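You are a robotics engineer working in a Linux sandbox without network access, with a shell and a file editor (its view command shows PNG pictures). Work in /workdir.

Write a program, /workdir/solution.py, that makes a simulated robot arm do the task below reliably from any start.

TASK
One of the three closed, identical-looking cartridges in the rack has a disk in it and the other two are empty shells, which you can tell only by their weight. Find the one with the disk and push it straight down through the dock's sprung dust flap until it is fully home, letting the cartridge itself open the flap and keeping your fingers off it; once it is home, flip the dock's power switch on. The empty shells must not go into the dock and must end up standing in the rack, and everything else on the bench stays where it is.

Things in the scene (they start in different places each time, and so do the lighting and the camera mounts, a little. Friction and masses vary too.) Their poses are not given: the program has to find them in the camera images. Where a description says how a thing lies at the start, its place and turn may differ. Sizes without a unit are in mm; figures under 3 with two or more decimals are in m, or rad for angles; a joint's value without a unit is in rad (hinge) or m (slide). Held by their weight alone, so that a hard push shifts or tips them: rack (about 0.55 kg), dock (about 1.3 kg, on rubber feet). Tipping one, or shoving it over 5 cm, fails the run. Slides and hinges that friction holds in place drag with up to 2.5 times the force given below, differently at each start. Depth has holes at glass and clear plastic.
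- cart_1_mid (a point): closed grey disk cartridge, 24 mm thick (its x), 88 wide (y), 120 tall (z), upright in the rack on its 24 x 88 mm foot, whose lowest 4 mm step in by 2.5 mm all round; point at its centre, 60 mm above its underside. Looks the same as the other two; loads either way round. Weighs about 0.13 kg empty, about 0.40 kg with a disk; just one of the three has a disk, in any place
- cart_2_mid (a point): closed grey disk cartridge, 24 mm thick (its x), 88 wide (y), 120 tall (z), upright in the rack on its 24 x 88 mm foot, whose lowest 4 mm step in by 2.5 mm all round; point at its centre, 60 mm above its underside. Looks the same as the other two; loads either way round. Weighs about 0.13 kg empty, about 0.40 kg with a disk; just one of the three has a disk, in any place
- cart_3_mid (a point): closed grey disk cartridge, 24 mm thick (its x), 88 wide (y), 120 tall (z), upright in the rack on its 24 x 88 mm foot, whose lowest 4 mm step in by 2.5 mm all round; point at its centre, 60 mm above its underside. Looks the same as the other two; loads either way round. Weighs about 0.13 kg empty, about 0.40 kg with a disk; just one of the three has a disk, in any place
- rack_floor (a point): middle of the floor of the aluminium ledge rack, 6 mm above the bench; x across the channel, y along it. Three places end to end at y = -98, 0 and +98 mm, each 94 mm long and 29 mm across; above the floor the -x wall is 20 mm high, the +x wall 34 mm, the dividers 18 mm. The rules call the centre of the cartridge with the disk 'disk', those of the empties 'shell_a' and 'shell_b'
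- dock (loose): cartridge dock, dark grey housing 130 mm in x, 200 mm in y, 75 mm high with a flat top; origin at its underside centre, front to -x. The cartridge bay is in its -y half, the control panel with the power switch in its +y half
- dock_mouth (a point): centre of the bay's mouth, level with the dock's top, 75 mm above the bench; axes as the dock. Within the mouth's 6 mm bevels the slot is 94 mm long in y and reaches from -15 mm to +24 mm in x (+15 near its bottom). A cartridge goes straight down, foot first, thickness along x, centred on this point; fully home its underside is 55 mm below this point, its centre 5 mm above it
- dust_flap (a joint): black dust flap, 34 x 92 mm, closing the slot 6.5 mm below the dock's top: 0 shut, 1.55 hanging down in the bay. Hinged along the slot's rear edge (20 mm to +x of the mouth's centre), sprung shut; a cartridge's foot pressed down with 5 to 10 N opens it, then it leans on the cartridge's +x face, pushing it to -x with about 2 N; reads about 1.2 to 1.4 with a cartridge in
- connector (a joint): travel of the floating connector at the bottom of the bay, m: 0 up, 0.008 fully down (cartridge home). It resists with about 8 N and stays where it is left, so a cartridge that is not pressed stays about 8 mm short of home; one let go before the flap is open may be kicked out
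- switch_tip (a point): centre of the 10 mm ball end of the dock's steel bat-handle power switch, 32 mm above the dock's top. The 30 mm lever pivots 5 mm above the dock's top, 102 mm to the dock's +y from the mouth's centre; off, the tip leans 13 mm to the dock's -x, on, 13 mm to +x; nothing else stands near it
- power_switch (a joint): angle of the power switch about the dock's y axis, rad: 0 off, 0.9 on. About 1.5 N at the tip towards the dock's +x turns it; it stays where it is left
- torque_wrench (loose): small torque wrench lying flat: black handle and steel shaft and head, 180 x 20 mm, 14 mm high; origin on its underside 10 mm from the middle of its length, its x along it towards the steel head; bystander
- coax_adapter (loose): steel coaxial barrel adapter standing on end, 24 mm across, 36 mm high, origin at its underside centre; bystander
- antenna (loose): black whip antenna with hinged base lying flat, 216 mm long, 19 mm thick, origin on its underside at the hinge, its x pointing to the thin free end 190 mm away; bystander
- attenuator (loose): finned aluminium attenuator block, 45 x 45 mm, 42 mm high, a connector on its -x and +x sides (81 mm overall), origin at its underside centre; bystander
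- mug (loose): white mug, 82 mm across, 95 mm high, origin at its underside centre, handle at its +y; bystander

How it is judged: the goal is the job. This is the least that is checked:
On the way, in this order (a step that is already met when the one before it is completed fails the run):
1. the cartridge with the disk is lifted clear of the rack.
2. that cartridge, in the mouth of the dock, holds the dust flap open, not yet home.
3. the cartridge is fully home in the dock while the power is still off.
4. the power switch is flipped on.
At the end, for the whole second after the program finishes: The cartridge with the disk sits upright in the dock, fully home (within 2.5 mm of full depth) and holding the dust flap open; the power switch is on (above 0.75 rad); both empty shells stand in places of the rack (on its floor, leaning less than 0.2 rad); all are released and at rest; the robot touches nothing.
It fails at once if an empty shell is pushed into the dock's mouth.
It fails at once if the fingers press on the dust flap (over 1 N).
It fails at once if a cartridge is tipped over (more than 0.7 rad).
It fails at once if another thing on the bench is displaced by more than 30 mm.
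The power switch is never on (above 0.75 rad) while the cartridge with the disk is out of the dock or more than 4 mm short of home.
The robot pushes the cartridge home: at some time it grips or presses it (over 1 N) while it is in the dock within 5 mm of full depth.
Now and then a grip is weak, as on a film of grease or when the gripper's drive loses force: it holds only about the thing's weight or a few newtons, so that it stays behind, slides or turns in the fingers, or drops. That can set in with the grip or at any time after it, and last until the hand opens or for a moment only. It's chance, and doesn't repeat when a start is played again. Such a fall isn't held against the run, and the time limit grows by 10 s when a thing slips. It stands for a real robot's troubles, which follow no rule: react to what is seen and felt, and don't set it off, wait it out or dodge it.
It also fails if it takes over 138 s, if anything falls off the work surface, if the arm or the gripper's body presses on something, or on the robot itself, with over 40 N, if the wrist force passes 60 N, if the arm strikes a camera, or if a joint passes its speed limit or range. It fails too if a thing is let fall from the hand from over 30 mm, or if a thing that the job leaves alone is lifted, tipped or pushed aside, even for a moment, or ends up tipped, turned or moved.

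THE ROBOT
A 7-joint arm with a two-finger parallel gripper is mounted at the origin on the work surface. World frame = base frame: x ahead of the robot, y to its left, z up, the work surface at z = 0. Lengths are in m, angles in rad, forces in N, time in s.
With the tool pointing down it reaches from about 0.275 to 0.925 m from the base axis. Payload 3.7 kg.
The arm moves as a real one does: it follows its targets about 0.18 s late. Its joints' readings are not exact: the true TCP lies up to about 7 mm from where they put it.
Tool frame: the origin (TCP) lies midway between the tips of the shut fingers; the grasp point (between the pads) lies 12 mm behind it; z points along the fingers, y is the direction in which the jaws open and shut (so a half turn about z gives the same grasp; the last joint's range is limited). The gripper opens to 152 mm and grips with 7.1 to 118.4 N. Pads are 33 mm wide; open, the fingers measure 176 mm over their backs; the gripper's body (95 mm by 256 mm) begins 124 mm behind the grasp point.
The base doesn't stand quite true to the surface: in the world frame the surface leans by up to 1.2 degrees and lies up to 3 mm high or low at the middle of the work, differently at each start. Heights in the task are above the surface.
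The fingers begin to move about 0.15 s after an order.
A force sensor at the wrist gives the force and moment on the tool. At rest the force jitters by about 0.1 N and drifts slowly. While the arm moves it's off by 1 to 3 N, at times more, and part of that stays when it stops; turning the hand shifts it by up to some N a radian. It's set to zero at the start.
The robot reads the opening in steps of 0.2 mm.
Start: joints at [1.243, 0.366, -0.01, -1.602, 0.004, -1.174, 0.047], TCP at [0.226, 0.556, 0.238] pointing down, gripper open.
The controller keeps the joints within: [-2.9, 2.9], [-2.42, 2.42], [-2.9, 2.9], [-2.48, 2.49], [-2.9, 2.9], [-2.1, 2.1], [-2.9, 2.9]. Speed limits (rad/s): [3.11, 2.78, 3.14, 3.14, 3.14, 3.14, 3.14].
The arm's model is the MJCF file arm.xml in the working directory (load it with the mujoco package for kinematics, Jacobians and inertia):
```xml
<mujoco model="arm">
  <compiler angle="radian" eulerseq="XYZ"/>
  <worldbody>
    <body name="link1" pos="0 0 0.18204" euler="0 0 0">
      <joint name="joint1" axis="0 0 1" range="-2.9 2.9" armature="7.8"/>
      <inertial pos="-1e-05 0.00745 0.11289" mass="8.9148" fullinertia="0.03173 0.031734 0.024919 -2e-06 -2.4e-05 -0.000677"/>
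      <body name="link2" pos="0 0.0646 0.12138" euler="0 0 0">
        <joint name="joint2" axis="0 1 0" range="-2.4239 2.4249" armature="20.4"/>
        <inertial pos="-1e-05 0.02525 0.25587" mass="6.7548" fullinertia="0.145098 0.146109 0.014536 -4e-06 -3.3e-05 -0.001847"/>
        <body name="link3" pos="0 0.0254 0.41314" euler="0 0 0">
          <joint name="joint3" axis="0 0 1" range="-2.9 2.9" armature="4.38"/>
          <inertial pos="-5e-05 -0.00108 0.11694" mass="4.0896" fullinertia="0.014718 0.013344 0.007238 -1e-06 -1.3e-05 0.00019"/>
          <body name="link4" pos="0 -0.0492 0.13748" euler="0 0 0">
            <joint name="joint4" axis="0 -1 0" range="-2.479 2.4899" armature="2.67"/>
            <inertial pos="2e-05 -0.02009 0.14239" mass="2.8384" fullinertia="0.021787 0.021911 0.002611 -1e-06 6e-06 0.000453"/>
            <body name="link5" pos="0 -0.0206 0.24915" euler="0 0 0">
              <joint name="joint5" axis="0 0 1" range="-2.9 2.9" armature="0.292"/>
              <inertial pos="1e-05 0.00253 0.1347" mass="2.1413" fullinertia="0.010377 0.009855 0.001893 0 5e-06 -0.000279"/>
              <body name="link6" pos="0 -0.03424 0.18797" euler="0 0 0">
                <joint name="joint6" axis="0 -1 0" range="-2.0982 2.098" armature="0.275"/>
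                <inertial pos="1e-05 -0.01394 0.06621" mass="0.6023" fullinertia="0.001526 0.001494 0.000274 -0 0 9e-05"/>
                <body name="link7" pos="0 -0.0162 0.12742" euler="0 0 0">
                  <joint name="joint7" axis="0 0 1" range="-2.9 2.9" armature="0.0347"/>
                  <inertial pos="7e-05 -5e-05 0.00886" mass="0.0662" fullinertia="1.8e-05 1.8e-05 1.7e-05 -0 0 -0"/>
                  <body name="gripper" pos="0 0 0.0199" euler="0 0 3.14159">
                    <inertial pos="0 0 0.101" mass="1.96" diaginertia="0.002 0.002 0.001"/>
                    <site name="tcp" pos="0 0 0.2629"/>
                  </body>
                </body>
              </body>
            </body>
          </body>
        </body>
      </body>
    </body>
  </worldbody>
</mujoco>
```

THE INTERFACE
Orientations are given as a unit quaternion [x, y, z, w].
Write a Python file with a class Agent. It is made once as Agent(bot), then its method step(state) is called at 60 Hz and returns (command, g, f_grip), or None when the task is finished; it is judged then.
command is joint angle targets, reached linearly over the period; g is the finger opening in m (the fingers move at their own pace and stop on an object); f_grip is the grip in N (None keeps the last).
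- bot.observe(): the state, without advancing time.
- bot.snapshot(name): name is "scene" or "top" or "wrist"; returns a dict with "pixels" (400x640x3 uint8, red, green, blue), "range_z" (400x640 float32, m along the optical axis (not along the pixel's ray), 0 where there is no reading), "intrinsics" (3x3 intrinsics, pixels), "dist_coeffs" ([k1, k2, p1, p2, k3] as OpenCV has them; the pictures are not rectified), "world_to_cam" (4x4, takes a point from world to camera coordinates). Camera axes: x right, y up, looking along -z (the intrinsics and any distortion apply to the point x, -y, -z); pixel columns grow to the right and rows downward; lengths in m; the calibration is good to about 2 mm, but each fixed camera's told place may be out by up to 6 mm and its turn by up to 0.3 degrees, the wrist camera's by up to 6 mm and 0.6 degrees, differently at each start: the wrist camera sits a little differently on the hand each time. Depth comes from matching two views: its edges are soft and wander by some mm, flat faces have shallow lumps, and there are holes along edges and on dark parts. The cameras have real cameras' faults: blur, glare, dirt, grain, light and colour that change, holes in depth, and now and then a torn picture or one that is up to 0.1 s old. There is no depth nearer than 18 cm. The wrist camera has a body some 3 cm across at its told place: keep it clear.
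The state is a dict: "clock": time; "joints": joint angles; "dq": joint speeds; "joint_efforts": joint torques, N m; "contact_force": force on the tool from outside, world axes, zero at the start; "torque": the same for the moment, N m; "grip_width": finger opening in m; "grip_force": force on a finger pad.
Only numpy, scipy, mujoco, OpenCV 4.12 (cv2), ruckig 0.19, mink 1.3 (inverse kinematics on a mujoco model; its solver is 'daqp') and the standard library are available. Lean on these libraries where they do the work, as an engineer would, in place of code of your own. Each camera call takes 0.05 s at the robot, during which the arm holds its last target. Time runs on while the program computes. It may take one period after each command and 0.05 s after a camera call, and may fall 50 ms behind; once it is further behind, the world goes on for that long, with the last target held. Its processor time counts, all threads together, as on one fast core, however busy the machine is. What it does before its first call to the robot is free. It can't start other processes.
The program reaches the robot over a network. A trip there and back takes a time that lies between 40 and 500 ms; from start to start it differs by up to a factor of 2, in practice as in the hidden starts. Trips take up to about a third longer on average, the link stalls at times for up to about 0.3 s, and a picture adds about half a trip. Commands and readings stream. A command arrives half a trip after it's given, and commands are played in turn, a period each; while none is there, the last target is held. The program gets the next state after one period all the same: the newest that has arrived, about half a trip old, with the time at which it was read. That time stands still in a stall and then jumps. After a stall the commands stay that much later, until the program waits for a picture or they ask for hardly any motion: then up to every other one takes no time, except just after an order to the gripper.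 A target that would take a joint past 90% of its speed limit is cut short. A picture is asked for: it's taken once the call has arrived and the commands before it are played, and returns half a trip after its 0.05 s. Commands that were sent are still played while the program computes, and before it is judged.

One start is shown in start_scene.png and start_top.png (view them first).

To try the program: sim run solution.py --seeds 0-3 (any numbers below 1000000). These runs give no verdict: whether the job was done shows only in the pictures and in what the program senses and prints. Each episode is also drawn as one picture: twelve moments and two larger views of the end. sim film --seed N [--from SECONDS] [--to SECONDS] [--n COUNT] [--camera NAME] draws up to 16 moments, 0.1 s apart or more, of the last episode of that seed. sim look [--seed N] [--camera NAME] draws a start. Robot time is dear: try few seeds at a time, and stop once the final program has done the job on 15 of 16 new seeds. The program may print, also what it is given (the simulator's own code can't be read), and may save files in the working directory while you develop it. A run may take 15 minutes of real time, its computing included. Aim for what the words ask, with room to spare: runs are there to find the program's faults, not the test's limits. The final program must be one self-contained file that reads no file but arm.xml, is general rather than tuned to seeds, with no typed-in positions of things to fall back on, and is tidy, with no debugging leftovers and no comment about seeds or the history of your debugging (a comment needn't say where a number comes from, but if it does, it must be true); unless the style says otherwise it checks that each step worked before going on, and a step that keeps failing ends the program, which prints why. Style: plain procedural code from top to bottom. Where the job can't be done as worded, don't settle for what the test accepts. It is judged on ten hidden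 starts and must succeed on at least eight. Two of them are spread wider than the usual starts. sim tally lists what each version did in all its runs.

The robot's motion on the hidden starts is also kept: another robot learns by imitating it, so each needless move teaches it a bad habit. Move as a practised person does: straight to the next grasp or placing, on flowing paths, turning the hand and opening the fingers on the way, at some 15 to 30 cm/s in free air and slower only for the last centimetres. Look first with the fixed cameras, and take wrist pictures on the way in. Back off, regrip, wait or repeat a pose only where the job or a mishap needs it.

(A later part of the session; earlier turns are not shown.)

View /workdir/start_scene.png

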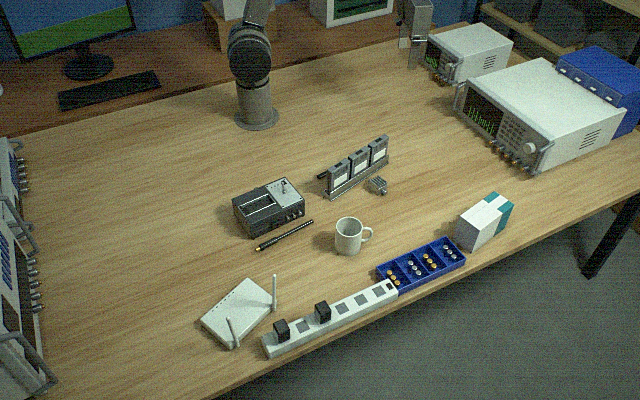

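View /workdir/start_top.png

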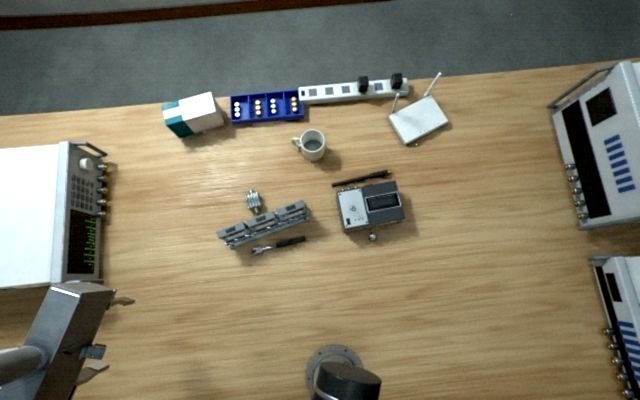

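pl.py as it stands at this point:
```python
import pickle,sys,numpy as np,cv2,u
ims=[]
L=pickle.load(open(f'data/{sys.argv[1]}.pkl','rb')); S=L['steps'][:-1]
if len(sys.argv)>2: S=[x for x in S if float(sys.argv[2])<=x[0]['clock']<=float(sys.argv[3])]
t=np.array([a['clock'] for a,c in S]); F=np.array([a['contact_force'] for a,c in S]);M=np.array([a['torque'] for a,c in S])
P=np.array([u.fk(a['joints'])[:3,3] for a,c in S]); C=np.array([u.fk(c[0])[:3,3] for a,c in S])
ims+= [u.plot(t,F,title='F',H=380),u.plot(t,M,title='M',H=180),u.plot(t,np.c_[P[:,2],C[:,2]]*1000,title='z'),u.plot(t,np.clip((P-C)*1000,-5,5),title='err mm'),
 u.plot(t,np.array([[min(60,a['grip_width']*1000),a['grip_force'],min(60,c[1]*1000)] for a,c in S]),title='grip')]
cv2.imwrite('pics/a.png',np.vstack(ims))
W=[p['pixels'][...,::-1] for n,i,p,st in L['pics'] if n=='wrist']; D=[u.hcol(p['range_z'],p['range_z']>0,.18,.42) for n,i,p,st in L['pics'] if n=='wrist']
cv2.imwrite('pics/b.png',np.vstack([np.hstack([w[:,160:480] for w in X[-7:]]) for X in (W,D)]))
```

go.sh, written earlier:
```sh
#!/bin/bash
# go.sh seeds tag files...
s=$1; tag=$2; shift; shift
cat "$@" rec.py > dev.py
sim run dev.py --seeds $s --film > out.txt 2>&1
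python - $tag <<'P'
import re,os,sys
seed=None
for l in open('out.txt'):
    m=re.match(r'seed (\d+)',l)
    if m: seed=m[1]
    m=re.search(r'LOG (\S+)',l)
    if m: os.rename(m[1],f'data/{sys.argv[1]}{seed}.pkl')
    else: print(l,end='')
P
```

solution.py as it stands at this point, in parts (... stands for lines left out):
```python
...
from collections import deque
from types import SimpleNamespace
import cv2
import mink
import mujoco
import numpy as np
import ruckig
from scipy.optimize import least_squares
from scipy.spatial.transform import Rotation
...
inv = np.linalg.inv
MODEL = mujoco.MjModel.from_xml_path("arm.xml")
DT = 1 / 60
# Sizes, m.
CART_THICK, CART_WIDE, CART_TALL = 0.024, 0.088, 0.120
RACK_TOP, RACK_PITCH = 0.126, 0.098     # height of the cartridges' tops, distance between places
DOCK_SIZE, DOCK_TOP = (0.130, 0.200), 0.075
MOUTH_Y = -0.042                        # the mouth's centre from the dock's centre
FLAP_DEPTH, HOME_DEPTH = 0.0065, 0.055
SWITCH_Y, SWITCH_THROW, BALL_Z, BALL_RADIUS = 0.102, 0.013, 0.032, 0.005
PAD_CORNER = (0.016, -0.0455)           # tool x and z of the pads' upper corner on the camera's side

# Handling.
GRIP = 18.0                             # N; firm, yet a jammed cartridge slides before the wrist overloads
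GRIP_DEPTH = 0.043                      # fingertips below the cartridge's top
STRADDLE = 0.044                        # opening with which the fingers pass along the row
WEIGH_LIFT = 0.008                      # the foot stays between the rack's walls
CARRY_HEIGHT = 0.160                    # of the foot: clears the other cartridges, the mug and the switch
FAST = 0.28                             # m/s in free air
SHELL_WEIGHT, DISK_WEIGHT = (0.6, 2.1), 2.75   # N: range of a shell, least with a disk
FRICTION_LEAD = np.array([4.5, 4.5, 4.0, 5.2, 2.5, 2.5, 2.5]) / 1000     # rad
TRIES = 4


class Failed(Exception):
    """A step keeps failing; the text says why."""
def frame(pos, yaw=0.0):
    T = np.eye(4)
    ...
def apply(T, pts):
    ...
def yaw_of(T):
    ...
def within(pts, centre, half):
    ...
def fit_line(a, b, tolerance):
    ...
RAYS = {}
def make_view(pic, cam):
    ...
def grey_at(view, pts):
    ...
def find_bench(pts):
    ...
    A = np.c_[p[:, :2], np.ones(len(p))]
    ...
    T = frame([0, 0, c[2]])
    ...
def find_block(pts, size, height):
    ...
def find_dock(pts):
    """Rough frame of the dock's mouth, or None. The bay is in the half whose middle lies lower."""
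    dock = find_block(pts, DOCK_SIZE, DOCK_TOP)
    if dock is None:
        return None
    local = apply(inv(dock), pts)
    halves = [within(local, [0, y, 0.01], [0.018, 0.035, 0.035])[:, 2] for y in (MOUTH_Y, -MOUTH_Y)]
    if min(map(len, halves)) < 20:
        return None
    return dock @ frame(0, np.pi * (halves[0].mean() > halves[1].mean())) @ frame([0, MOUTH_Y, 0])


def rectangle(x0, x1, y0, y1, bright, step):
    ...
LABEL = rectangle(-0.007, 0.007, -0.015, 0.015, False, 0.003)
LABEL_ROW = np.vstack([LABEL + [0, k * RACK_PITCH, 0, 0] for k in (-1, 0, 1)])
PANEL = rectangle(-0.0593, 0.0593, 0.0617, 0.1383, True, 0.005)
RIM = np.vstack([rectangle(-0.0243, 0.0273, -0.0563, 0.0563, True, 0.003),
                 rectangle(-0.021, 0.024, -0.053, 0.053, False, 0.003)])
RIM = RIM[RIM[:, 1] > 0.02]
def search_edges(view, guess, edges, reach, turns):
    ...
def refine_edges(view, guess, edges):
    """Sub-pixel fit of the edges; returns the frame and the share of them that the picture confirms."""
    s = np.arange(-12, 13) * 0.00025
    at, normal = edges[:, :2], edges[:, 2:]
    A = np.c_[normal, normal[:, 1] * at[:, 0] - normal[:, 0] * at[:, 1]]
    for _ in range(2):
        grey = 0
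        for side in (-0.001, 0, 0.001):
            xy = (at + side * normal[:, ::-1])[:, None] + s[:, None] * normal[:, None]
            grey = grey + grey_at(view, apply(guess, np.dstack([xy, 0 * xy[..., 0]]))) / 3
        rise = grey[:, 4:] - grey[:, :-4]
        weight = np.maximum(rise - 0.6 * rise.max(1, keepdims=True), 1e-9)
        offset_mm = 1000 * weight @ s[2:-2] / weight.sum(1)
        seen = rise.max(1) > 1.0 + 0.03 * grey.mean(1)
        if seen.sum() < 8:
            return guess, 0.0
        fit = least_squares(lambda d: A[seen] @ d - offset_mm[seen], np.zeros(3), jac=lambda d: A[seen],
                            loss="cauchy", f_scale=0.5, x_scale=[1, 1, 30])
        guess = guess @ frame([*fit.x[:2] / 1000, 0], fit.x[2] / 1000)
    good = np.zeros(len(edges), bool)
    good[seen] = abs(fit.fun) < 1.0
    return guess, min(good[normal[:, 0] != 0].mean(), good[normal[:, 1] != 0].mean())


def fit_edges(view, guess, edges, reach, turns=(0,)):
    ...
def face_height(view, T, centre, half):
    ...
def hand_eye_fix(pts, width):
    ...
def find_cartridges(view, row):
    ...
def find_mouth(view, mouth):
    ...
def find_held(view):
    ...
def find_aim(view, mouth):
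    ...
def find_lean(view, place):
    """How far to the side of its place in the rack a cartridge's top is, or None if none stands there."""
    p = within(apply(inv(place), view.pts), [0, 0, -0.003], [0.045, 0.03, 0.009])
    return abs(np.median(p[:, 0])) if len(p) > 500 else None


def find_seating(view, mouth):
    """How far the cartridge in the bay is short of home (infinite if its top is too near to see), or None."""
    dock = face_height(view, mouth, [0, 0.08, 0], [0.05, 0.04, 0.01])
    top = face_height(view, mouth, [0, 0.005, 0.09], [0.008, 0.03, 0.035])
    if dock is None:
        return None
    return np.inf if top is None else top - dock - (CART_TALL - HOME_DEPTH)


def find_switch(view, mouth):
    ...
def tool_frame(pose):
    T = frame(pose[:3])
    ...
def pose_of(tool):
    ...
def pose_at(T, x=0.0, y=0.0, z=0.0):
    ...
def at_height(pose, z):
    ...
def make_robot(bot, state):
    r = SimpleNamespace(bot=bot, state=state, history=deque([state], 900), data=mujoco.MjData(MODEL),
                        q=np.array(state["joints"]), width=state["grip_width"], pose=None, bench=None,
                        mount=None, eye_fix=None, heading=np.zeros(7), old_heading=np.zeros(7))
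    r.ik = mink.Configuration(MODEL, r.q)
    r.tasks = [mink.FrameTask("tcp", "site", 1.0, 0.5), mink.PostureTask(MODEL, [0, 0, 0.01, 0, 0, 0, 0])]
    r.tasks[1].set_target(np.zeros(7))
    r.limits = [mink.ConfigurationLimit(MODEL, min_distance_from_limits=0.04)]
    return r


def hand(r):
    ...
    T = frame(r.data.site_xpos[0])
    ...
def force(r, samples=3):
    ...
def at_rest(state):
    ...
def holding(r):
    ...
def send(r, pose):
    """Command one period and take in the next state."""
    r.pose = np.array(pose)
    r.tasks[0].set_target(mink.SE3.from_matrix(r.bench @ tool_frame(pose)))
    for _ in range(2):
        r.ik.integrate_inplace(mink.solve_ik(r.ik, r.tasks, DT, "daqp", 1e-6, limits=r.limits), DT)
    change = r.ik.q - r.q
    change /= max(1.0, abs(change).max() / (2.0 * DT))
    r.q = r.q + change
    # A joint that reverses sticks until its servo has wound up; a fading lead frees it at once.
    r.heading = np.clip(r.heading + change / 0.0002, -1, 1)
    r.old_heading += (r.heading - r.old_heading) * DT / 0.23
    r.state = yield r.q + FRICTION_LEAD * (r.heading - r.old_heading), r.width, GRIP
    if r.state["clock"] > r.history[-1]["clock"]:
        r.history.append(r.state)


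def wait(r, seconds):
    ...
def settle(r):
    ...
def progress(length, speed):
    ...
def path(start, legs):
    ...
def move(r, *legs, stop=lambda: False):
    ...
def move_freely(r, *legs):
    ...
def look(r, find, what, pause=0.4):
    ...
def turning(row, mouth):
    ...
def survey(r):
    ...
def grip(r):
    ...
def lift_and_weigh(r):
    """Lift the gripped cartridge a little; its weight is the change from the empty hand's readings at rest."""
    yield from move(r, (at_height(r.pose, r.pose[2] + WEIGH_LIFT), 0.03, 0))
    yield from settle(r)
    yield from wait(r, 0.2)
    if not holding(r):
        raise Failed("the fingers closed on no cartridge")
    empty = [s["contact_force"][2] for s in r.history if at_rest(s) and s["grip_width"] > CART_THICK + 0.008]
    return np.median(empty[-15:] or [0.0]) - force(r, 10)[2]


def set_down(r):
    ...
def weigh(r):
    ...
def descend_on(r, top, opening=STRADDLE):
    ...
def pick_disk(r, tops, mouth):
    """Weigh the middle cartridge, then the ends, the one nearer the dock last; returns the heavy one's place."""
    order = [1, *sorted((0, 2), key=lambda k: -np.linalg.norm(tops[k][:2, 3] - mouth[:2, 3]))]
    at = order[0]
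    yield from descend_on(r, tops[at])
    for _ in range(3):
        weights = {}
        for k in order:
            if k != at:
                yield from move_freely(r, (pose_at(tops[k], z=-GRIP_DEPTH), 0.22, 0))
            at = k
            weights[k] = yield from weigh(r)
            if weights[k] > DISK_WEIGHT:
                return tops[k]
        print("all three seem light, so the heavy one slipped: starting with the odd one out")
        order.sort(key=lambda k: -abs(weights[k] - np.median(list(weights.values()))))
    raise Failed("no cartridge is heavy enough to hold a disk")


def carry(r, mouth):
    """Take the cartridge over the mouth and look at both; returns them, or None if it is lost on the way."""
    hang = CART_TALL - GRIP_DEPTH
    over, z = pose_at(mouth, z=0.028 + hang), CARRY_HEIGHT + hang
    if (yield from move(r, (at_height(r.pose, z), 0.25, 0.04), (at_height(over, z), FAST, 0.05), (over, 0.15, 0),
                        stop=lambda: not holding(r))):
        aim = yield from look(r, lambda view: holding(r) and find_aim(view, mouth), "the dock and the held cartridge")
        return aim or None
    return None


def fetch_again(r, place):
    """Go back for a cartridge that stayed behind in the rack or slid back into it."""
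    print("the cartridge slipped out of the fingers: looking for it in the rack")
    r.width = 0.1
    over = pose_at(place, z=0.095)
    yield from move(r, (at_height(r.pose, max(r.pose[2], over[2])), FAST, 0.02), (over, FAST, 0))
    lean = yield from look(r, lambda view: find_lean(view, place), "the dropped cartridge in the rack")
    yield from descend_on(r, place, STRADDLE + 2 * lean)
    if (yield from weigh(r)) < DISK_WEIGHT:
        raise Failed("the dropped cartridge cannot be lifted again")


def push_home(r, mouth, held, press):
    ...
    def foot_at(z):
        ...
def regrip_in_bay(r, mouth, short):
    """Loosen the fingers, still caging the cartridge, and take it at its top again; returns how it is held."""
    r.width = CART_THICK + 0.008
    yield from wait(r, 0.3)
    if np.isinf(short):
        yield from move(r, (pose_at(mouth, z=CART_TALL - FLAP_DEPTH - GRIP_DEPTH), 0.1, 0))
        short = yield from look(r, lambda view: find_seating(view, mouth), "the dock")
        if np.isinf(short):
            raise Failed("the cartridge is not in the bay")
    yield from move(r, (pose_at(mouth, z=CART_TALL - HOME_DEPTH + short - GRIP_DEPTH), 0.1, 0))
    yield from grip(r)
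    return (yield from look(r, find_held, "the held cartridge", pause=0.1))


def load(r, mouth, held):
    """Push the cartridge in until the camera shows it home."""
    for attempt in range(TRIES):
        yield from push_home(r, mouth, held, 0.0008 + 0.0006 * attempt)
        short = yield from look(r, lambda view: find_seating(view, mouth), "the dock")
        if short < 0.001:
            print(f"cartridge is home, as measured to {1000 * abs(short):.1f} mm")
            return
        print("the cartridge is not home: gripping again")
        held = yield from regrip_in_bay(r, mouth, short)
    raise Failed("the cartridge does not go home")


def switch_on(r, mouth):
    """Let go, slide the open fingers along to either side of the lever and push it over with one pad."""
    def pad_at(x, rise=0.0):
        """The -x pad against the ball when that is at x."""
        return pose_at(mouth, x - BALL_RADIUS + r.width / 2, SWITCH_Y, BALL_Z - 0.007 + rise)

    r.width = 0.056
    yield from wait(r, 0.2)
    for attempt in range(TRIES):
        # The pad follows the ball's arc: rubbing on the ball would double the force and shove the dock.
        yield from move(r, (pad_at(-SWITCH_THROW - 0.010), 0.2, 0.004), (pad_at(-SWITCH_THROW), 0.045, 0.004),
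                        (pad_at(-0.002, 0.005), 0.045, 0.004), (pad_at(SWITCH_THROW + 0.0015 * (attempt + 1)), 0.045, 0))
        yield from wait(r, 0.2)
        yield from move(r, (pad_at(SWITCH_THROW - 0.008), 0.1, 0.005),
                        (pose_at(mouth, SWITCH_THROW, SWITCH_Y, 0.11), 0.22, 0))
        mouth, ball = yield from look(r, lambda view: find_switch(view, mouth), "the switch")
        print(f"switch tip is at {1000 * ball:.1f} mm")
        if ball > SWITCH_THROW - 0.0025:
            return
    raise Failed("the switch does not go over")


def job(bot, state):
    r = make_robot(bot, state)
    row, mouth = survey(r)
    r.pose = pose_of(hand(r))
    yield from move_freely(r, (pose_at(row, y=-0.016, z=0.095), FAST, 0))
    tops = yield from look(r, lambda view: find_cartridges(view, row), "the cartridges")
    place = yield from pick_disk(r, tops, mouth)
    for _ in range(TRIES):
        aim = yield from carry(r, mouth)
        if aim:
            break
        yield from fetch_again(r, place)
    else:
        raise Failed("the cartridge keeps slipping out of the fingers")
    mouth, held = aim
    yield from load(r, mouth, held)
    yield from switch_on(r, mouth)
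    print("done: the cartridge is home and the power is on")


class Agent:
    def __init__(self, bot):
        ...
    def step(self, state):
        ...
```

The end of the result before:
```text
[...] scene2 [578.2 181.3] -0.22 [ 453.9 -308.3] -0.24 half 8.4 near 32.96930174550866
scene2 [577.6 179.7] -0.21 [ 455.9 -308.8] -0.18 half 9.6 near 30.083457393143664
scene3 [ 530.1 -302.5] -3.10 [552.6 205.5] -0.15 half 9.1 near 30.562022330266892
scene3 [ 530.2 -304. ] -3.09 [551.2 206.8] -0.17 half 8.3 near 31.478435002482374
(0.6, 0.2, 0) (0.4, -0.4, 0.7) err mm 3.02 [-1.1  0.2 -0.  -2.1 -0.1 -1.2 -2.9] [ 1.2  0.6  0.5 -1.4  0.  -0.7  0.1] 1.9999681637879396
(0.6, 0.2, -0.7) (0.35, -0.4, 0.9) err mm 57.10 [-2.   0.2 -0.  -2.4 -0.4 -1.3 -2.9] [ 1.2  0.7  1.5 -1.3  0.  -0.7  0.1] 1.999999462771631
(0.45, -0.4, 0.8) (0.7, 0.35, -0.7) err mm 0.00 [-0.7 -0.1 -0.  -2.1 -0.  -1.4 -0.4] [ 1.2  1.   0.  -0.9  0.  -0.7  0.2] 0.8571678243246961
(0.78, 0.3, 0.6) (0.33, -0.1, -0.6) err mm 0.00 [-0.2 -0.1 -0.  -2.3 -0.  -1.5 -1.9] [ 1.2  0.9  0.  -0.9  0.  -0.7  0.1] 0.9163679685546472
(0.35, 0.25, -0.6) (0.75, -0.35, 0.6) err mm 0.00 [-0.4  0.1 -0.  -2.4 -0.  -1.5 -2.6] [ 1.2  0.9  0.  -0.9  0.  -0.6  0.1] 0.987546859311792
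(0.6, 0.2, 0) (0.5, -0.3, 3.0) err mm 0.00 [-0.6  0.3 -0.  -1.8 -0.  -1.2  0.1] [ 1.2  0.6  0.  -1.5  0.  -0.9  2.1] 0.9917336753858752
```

```bash
cd /workdir; python - <<'E'
s=open('solution.py').read()
def rep(a,b):
    global s
    assert s.count(a)==1,a
    s=s.replace(a,b)
rep("    r.tasks[1].set_target(np.zeros(7))\n","")
rep("""    for _ in range(2):
        r.ik.integrate""","""    # The elbow stays upright, and swings out only as the last joint nears the end of its range.
    twist = pose[3] - np.arctan2(pose[1], pose[0])
    r.tasks[1].set_target(np.eye(7)[2] * 1.8 * (twist - np.clip(twist, -2.55, 2.55)))
    for _ in range(2):
        r.ik.integrate""")
open('solution.py','w').write(s)
E
python v.py | tail -6
cat > inj.py <<'E'

_Sol=Agent
class Agent:
    def __init__(s,bot):
        s.a=_Sol(bot); s.z0=None; s.on=0; s.done=False; s.peak=0; s.d=mujoco.MjData(MODEL)
    def step(s,st):
        c=s.a.step(st)
        if c is None or s.done: return c
        q,g,f=c; s.d.qpos[:]=q; mujoco.mj_kinematics(MODEL,s.d); z=s.d.site_xpos[0][2]
        if g>0:
            if s.on: s.done=True
            s.z0=None; s.peak=0; return c
        if s.z0 is None: s.z0=z
        h=z-s.z0; s.peak=max(s.peak,h)
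        if MODE=='behind':
            if h>0.02: s.on+=1; g=0.027
            if h>0.11: s.done=True
        if MODE=='flap' and s.peak>.1 and (h<0.066 or s.on): s.on+=1; g=0.0246
        if MODE=='conn' and s.peak>.1 and (h<0.03 or s.on): s.on+=1; g=0.0246
        if MODE=='slide' and (h>0.13 or s.on):
            s.on+=1; g=0.0243
            if s.on>=4: s.done=True
        return q,g,f
E
i=20; for m in behind flap conn slide; do echo "MODE='$m'" > mode.py; echo == $m; ./go.sh $i t solution.py mode.py inj.py; i=$((i+1)); done
```

```text
(0.6, 0.2, 0) (0.4, -0.4, 0.7) err mm 0.00 [-1.5  0.2 -0.  -2.3 -0.4 -1.2 -2.7] [ 1.2  0.6  0.9 -1.4  0.  -0.7  0.1] 1.7898537127556846
(0.6, 0.2, -0.7) (0.35, -0.4, 0.9) err mm 26.14 [-2.   0.1 -0.  -2.4 -0.6 -1.3 -2.9] [ 1.2  0.7  1.5 -1.3  0.  -0.7  0.1] 1.9999997651456303
(0.45, -0.4, 0.8) (0.7, 0.35, -0.7) err mm 0.00 [-0.7 -0.1 -0.  -2.1 -0.  -1.4 -0.4] [ 1.2  1.   0.  -0.9  0.  -0.7  0.2] 0.8571678243246961
(0.78, 0.3, 0.6) (0.33, -0.1, -0.6) err mm 0.00 [-0.2 -0.1 -0.  -2.3 -0.  -1.5 -1.9] [ 1.2  0.9  0.  -0.9  0.  -0.7  0.1] 0.9163679685546472
(0.35, 0.25, -0.6) (0.75, -0.35, 0.6) err mm 0.00 [-0.4  0.1 -0.  -2.4 -0.1 -1.5 -2.5] [ 1.2  0.8  0.1 -0.9  0.  -0.6  0.1] 0.987546859311792
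(0.6, 0.2, 0) (0.5, -0.3, 3.0) err mm 0.00 [-0.6  0.3 -0.  -1.8 -0.  -1.2  0.1] [ 1.2  0.6  0.  -1.5  0.  -0.9  2.1] 0.9917336753858752
== behind
seed 20: ran (26.93 s, 0.28 s of it while the program computed)
  peaks (forces smoothed over 0.04 s; joint_speed as a share of its limit): {'wrist_N': 33.92, 'joint_speed': 0.29}
  printed:
    cartridge weighs 3.53 N
    the cartridge slipped out of the fingers: looking for it in the rack
    cartridge weighs 3.38 N
    cartridge is home, as measured to 0.0 mm
    switch tip is at 13.2 mm
    done: the cartridge is home and the power is on
seed 20 drawn, picture: /workdir/pics/film_30_20.png
1 run
== flap
seed 21: ran (19.89 s, 0.23 s of it while the program computed)
  peaks (forces smoothed over 0.04 s; joint_speed as a share of its limit): {'wrist_N': 30.43, 'joint_speed': 0.21}
  printed:
    cartridge weighs 4.36 N
    cartridge is home, as measured to 0.3 mm
    switch tip is at 13.1 mm
    done: the cartridge is home and the power is on
seed 21 drawn, picture: /workdir/pics/film_31_21.png
1 run
== conn
seed 22: ran (20.14 s, 0.21 s of it while the program computed)
  peaks (forces smoothed over 0.04 s; joint_speed as a share of its limit): {'wrist_N': 15.5, 'joint_speed': 0.25}
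  printed:
    cartridge weighs 4.52 N
    cartridge is home, as measured to 0.6 mm
    switch tip is at 13.0 mm
    done: the cartridge is home and the power is on
seed 22 drawn, picture: /workdir/pics/film_32_22.png
1 run
== slide
seed 23: ran (29.61 s, 0.26 s of it while the program computed)
  peaks (forces smoothed over 0.04 s; joint_speed as a share of its limit): {'wrist_N': 9.82, 'joint_speed': 0.21}
  printed:
    cartridge weighs 1.31 N
    cartridge weighs 1.80 N
    cartridge weighs 1.14 N
    all three seem light, so the heavy one slipped: starting with the odd one out
    cartridge weighs 4.39 N
    cartridge is home, as measured to 0.2 mm
    switch tip is at 12.6 mm
    done: the cartridge is home and the power is on
seed 23 drawn, picture: /workdir/pics/film_33_23.png
1 run
```

```bash
cd /workdir; cat > v.py <<'E'
import pickle,sys,numpy as np,cv2,u
ims=[]
for s in sys.argv[1:]:
    L=pickle.load(open(f'data/{s}.pkl','rb')); S=L['steps'][:-1]
    t=np.array([a['clock'] for a,c in S]); F=np.array([a['contact_force'] for a,c in S]); k=t>5
    z=np.array([u.fk(a['joints'])[2,3] for a,c in S])*1e3
    ims.append(u.plot(t[k],np.c_[[a['grip_force'] for a,c in S],[a['grip_width']*1e3 for a,c in S],F[:,2],z/5-10][k],yr=(-8,45),title=f'{s} gripF width Fz z',H=380))
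cv2.imwrite('pics/b.png',np.vstack(ims))
E
python v.py t20 t21 t22 t23
```

View /workdir/pics/b.png

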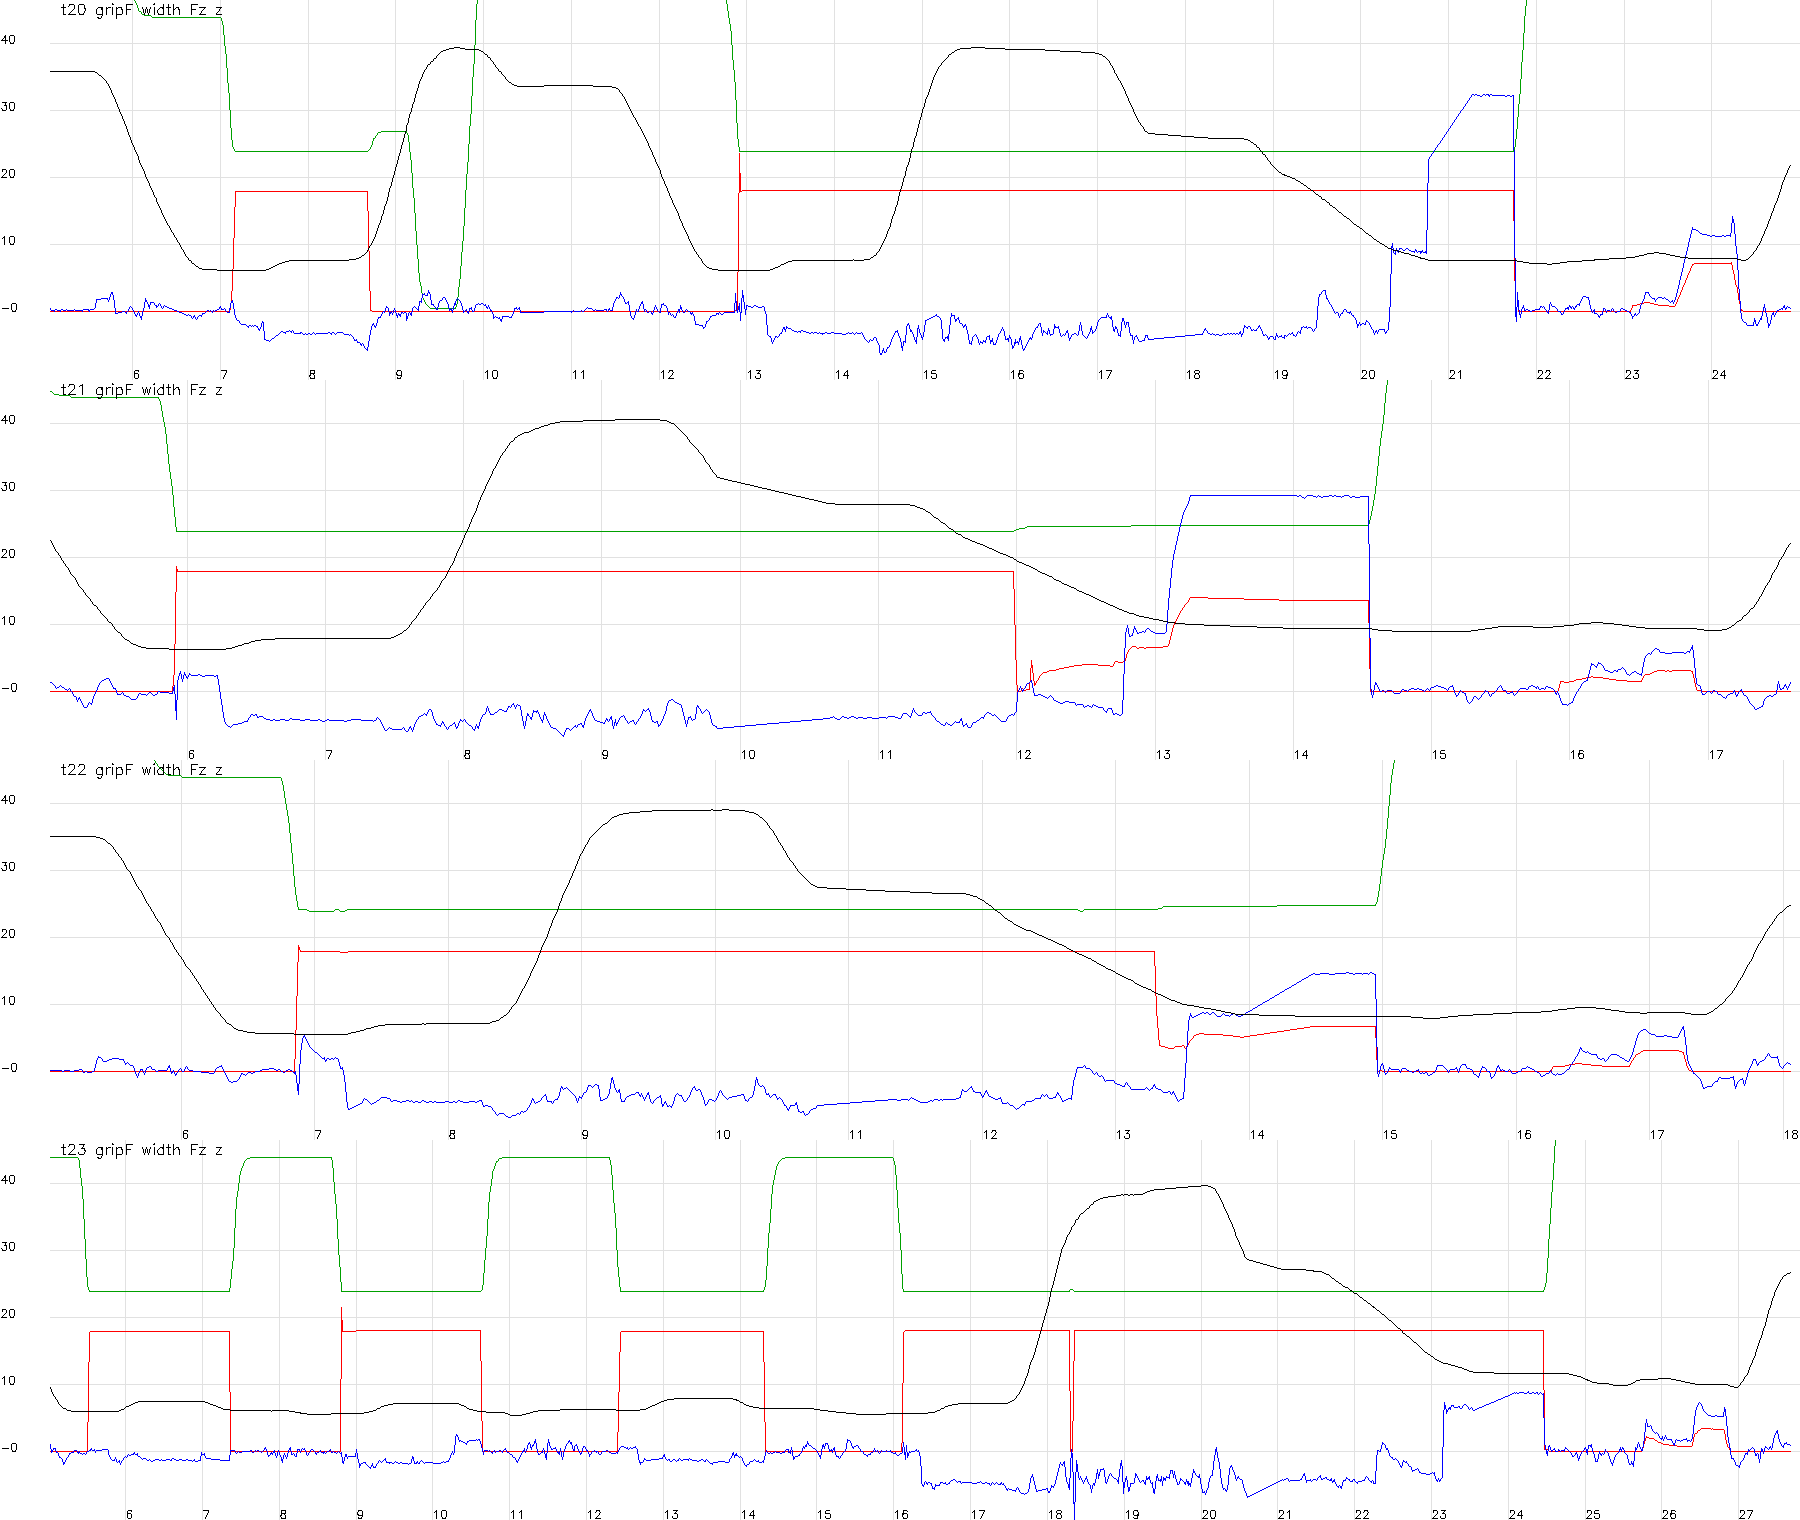

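```bash
cd /workdir; sed -i 's/(pad_at(SWITCH_THROW + 0.0015 \* (attempt + 1)), 0.045, 0))/(pad_at(SWITCH_THROW + 0.0015 * (attempt + 1), 0.0015), 0.045, 0))/' solution.py
python - <<'E'
s=open('inj.py').read()
s=s.replace("g=0.0246","g=0.036").replace("        c=s.a.step(st)\n","        if s.on and MODE in('flap','conn') and not s.done: st=dict(st,grip_width=.024)\n        c=s.a.step(st)\n")
open('inj.py','w').write(s)
E
i=24; for m in flap conn; do echo "MODE='$m'" > mode.py; echo == $m; ./go.sh $i t solution.py mode.py inj.py; i=$((i+1)); done; python v.py t24 t25; cp pics/b.png pics/c.png; python pl.py t24
```

View /workdir/pics/c.png

View /workdir/pics/b.png

```text
== flap
seed 24: ran (28.35 s, 0.2 s of it while the program computed)
  peaks (forces smoothed over 0.04 s; joint_speed as a share of its limit): {'wrist_N': 9.69, 'joint_speed': 0.29}
  printed:
    cartridge weighs 1.28 N
    cartridge weighs 3.71 N
    the cartridge is not home: gripping again
    cartridge is home, as measured to 0.7 mm
    switch tip is at 12.4 mm
    done: the cartridge is home and the power is on
seed 24 drawn, picture: /workdir/pics/film_34_24.png
1 run
== conn
seed 25: ran (30.23 s, 0.25 s of it while the program computed)
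  peaks (forces smoothed over 0.04 s; joint_speed as a share of its limit): {'wrist_N': 20.24, 'joint_speed': 0.24}
  printed:
    cartridge weighs 1.14 N
    cartridge weighs 1.30 N
    cartridge weighs 3.74 N
    the cartridge is not home: gripping again
    cartridge is home, as measured to 0.6 mm
    switch tip is at 12.7 mm
    done: the cartridge is home and the power is on
seed 25 drawn, picture: /workdir/pics/film_35_25.png
1 run
```

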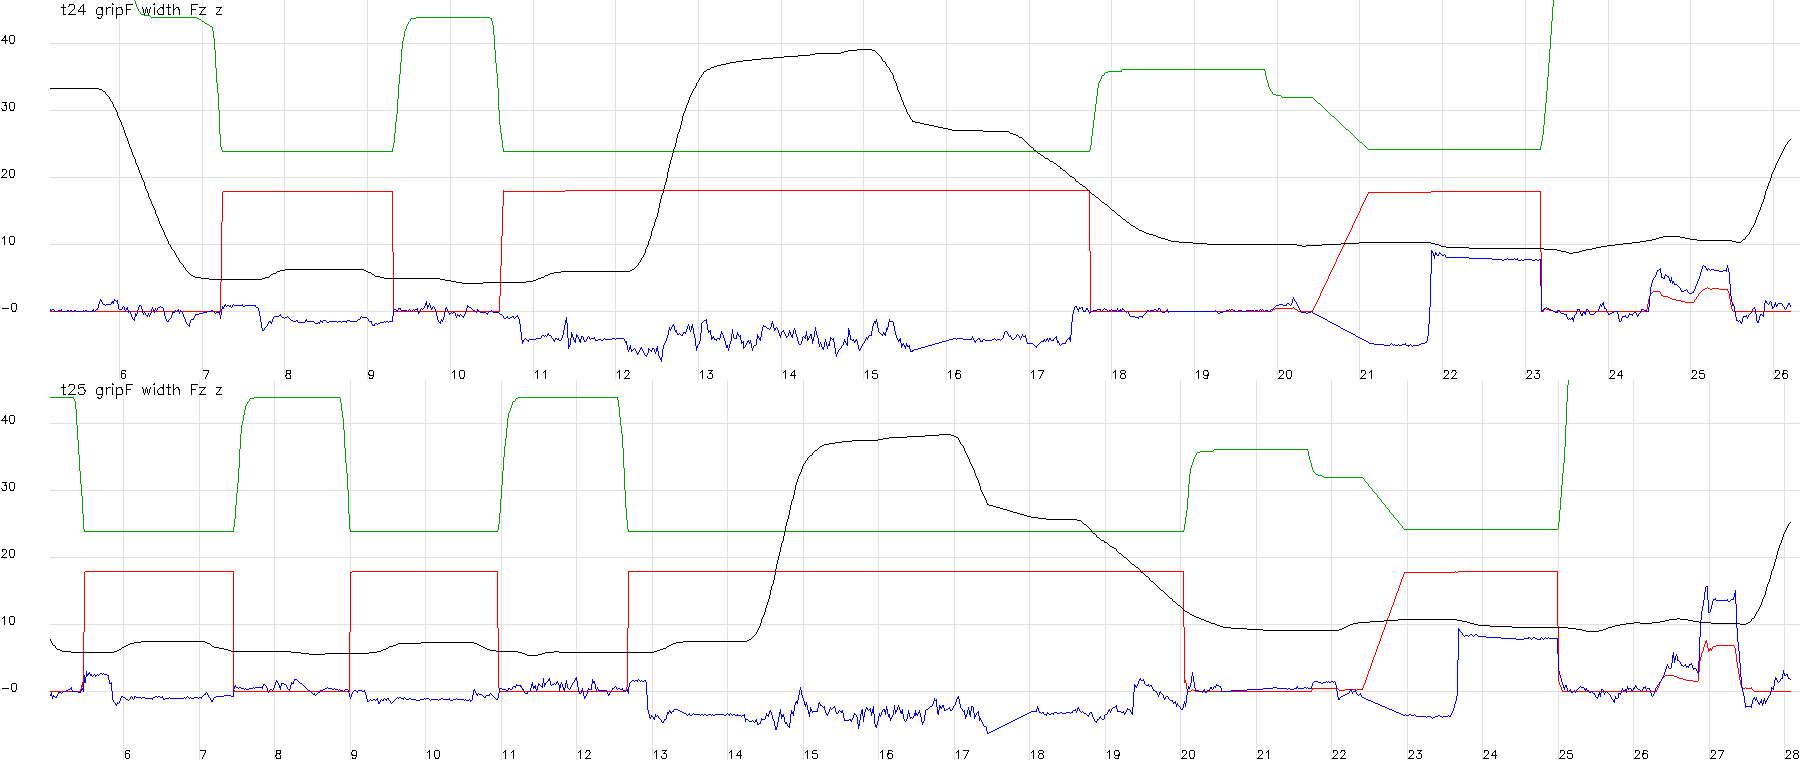

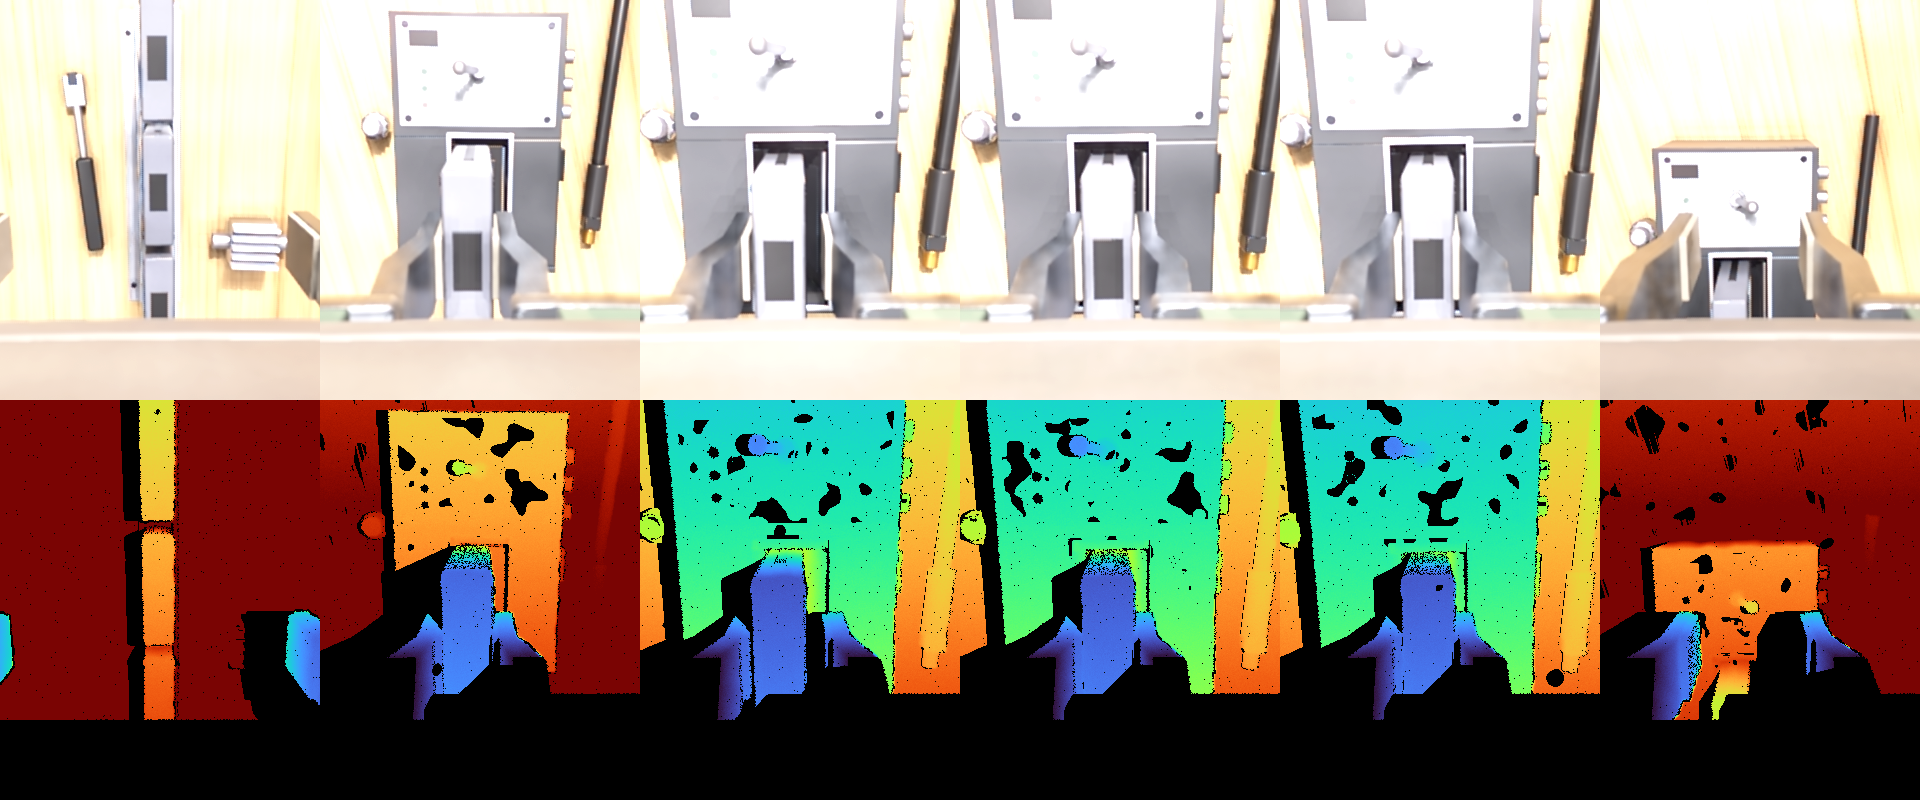

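```bash
cd /workdir; python - <<'E'
s=open('solution.py').read()
def rep(a,b):
    global s
    assert s.count(a)==1,a
    s=s.replace(a,b)
rep("(0.6, 2.1), 2.75    #","(0.6, 2.0), 2.6     #")
rep("""    empty = [s["contact_force"][2] for s in r.history if at_rest(s) and s["grip_width"] > CART_THICK + 0.008]
    return np.median(empty[-15:] or [0.0]) - force(r, 10)[2]
""","""    empty = [s["contact_force"] for s in r.history if at_rest(s) and s["grip_width"] > CART_THICK + 0.008]
    pull = np.median(empty[-15:] or [np.zeros(3)], axis=0) - force(r, 10)
    rubbing = 0.5 * max(0.0, np.hypot(*pull[:2]) - 0.7)     # against a wall of the rack, which would add to it
    return pull[2] - rubbing
""")
rep("0.0008 + 0.0006 * attempt","0.0011 + 0.0007 * attempt")
rep("PAD_CORNER = (","PANEL_THICK = 0.0004\nPAD_CORNER = (")
rep("""    dock = face_height(view, mouth, [0, 0.08, 0], [0.05, 0.04, 0.01])
""","""    panel = face_height(view, mouth, [0, 0.09, 0], [0.05, 0.028, 0.01])
""")
rep("""    if dock is None:
        return None
    return np.inf if top is None else top - dock - (CART_TALL - HOME_DEPTH)""","""    if panel is None:
        return None
    return np.inf if top is None else top - (panel - PANEL_THICK) - (CART_TALL - HOME_DEPTH)""")
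rep("""        if short < 0.001:
            print(f"cartridge is home, as measured to {1000 * abs(short):.1f} mm")
            return
        print("the cartridge is not home: gripping again")
""","""        print(f"cartridge is {1000 * short:.1f} mm short of home")
        if short < 0.0013:
            return
""")
rep("    r.width = CART_THICK + 0.008\n","    r.width = CART_THICK + 0.008 if holding(r) else WIDE\n")
rep("    r.width = 0.056\n","    r.width = WIDE\n")
rep("WEIGH_LIFT = 0.008 ","WIDE = 0.056                            # opening that clears a leaning cartridge and the switch\nWEIGH_LIFT = 0.008 ")
rep("""    if (yield from move(r, (at_height(r.pose, z), 0.25, 0.04), (at_height(over, z), FAST, 0.05), (over, 0.15, 0),
                        stop=lambda: not holding(r))):
        aim = yield from look(r, lambda view: holding(r) and find_aim(view, mouth), "the dock and the held cartridge")
        return aim or None
    return None
""","""    legs = (at_height(r.pose, z), 0.25, 0.04), (at_height(over, z), FAST, 0.05), (over, 0.15, 0)
    if not (yield from move(r, *legs, stop=lambda: not holding(r))):
        return ()
    return (yield from look(r, lambda view: find_aim(view, mouth) if holding(r) else (), "the dock and the cartridge"))
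""")
rep("returns them, or None if it is lost on the way.","returns their frames, or () if it is lost on the way.")
rep("returns the heavy one's place.","returns the heavy one's index.")
rep("                return tops[k]\n","                return k\n")
rep("    place = yield from pick_disk(r, tops, mouth)\n","    disk = yield from pick_disk(r, tops, mouth)\n")
rep("fetch_again(r, place)\n    else","fetch_again(r, tops[disk])\n    else")
rep("""    print("done: the cartridge is home and the power is on")
""","""    check_shells(r, [row @ frame([0, (k - 1) * RACK_PITCH, 0]) for k in range(3) if k != disk])
    print("done: the cartridge is home and the power is on")
""")
rep('''def job(bot, state):
''','''def check_shells(r, places):
    """See from above that the shells stand in their places."""
    pic = r.bot.snapshot("top")
    view = make_view(pic, inv(pic["world_to_cam"] @ r.bench))
    for place in places:
        lean = find_lean(view, place)
        if lean is None:
            print("a shell is not to be seen in its place: the arm may be hiding it")
        elif lean > 0.02:
            raise Failed("a shell is leaning in the rack")
        else:
            print("a shell stands in its place")


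def job(bot, state):
''')
rep("if len(p) > 500 else None","if len(p) > 40 else None")
open('solution.py','w').write(s)
E
sed -i 's/h<0.066/h<FLAPH/' inj.py; echo "MODE='flap'; FLAPH=0.079" > mode.py; ./go.sh 26-27 t solution.py mode.py inj.py;  python v.py t26 t27; cp pics/b.png pics/c.png; python pl.py t26
```

View /workdir/pics/c.png

```text
seed 26: ran (34.68 s, 0.28 s of it while the program computed)
  peaks (forces smoothed over 0.04 s; joint_speed as a share of its limit): {'wrist_N': 9.86, 'joint_speed': 0.26}
  printed:
    cartridge weighs 1.12 N
    cartridge weighs 1.50 N
    cartridge weighs 3.75 N
    the cartridge is not home: gripping again
    the cartridge is not home: gripping again
    the cartridge is not home: gripping again
    cartridge is home, as measured to 0.7 mm
    switch tip is at 12.8 mm
    done: the cartridge is home and the power is on
seed 27: ran (24.97 s, 0.23 s of it while the program computed)
  peaks (forces smoothed over 0.04 s; joint_speed as a share of its limit): {'wrist_N': 9.36, 'joint_speed': 0.26}
  printed:
    cartridge weighs 4.00 N
    the cartridge is not home: gripping again
    cartridge is home, as measured to 0.9 mm
    switch tip is at 12.8 mm
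    done: the cartridge is home and the power is on
seed 26 drawn, picture: /workdir/pics/film_37_26.png
seed 27 drawn, picture: /workdir/pics/film_37_27.png
2 run
Traceback (most recent call last):
  File "<stdin>", line 6, in <module>
  File "<stdin>", line 4, in rep
AssertionError: (0.6, 2.1), 2.75    #
```

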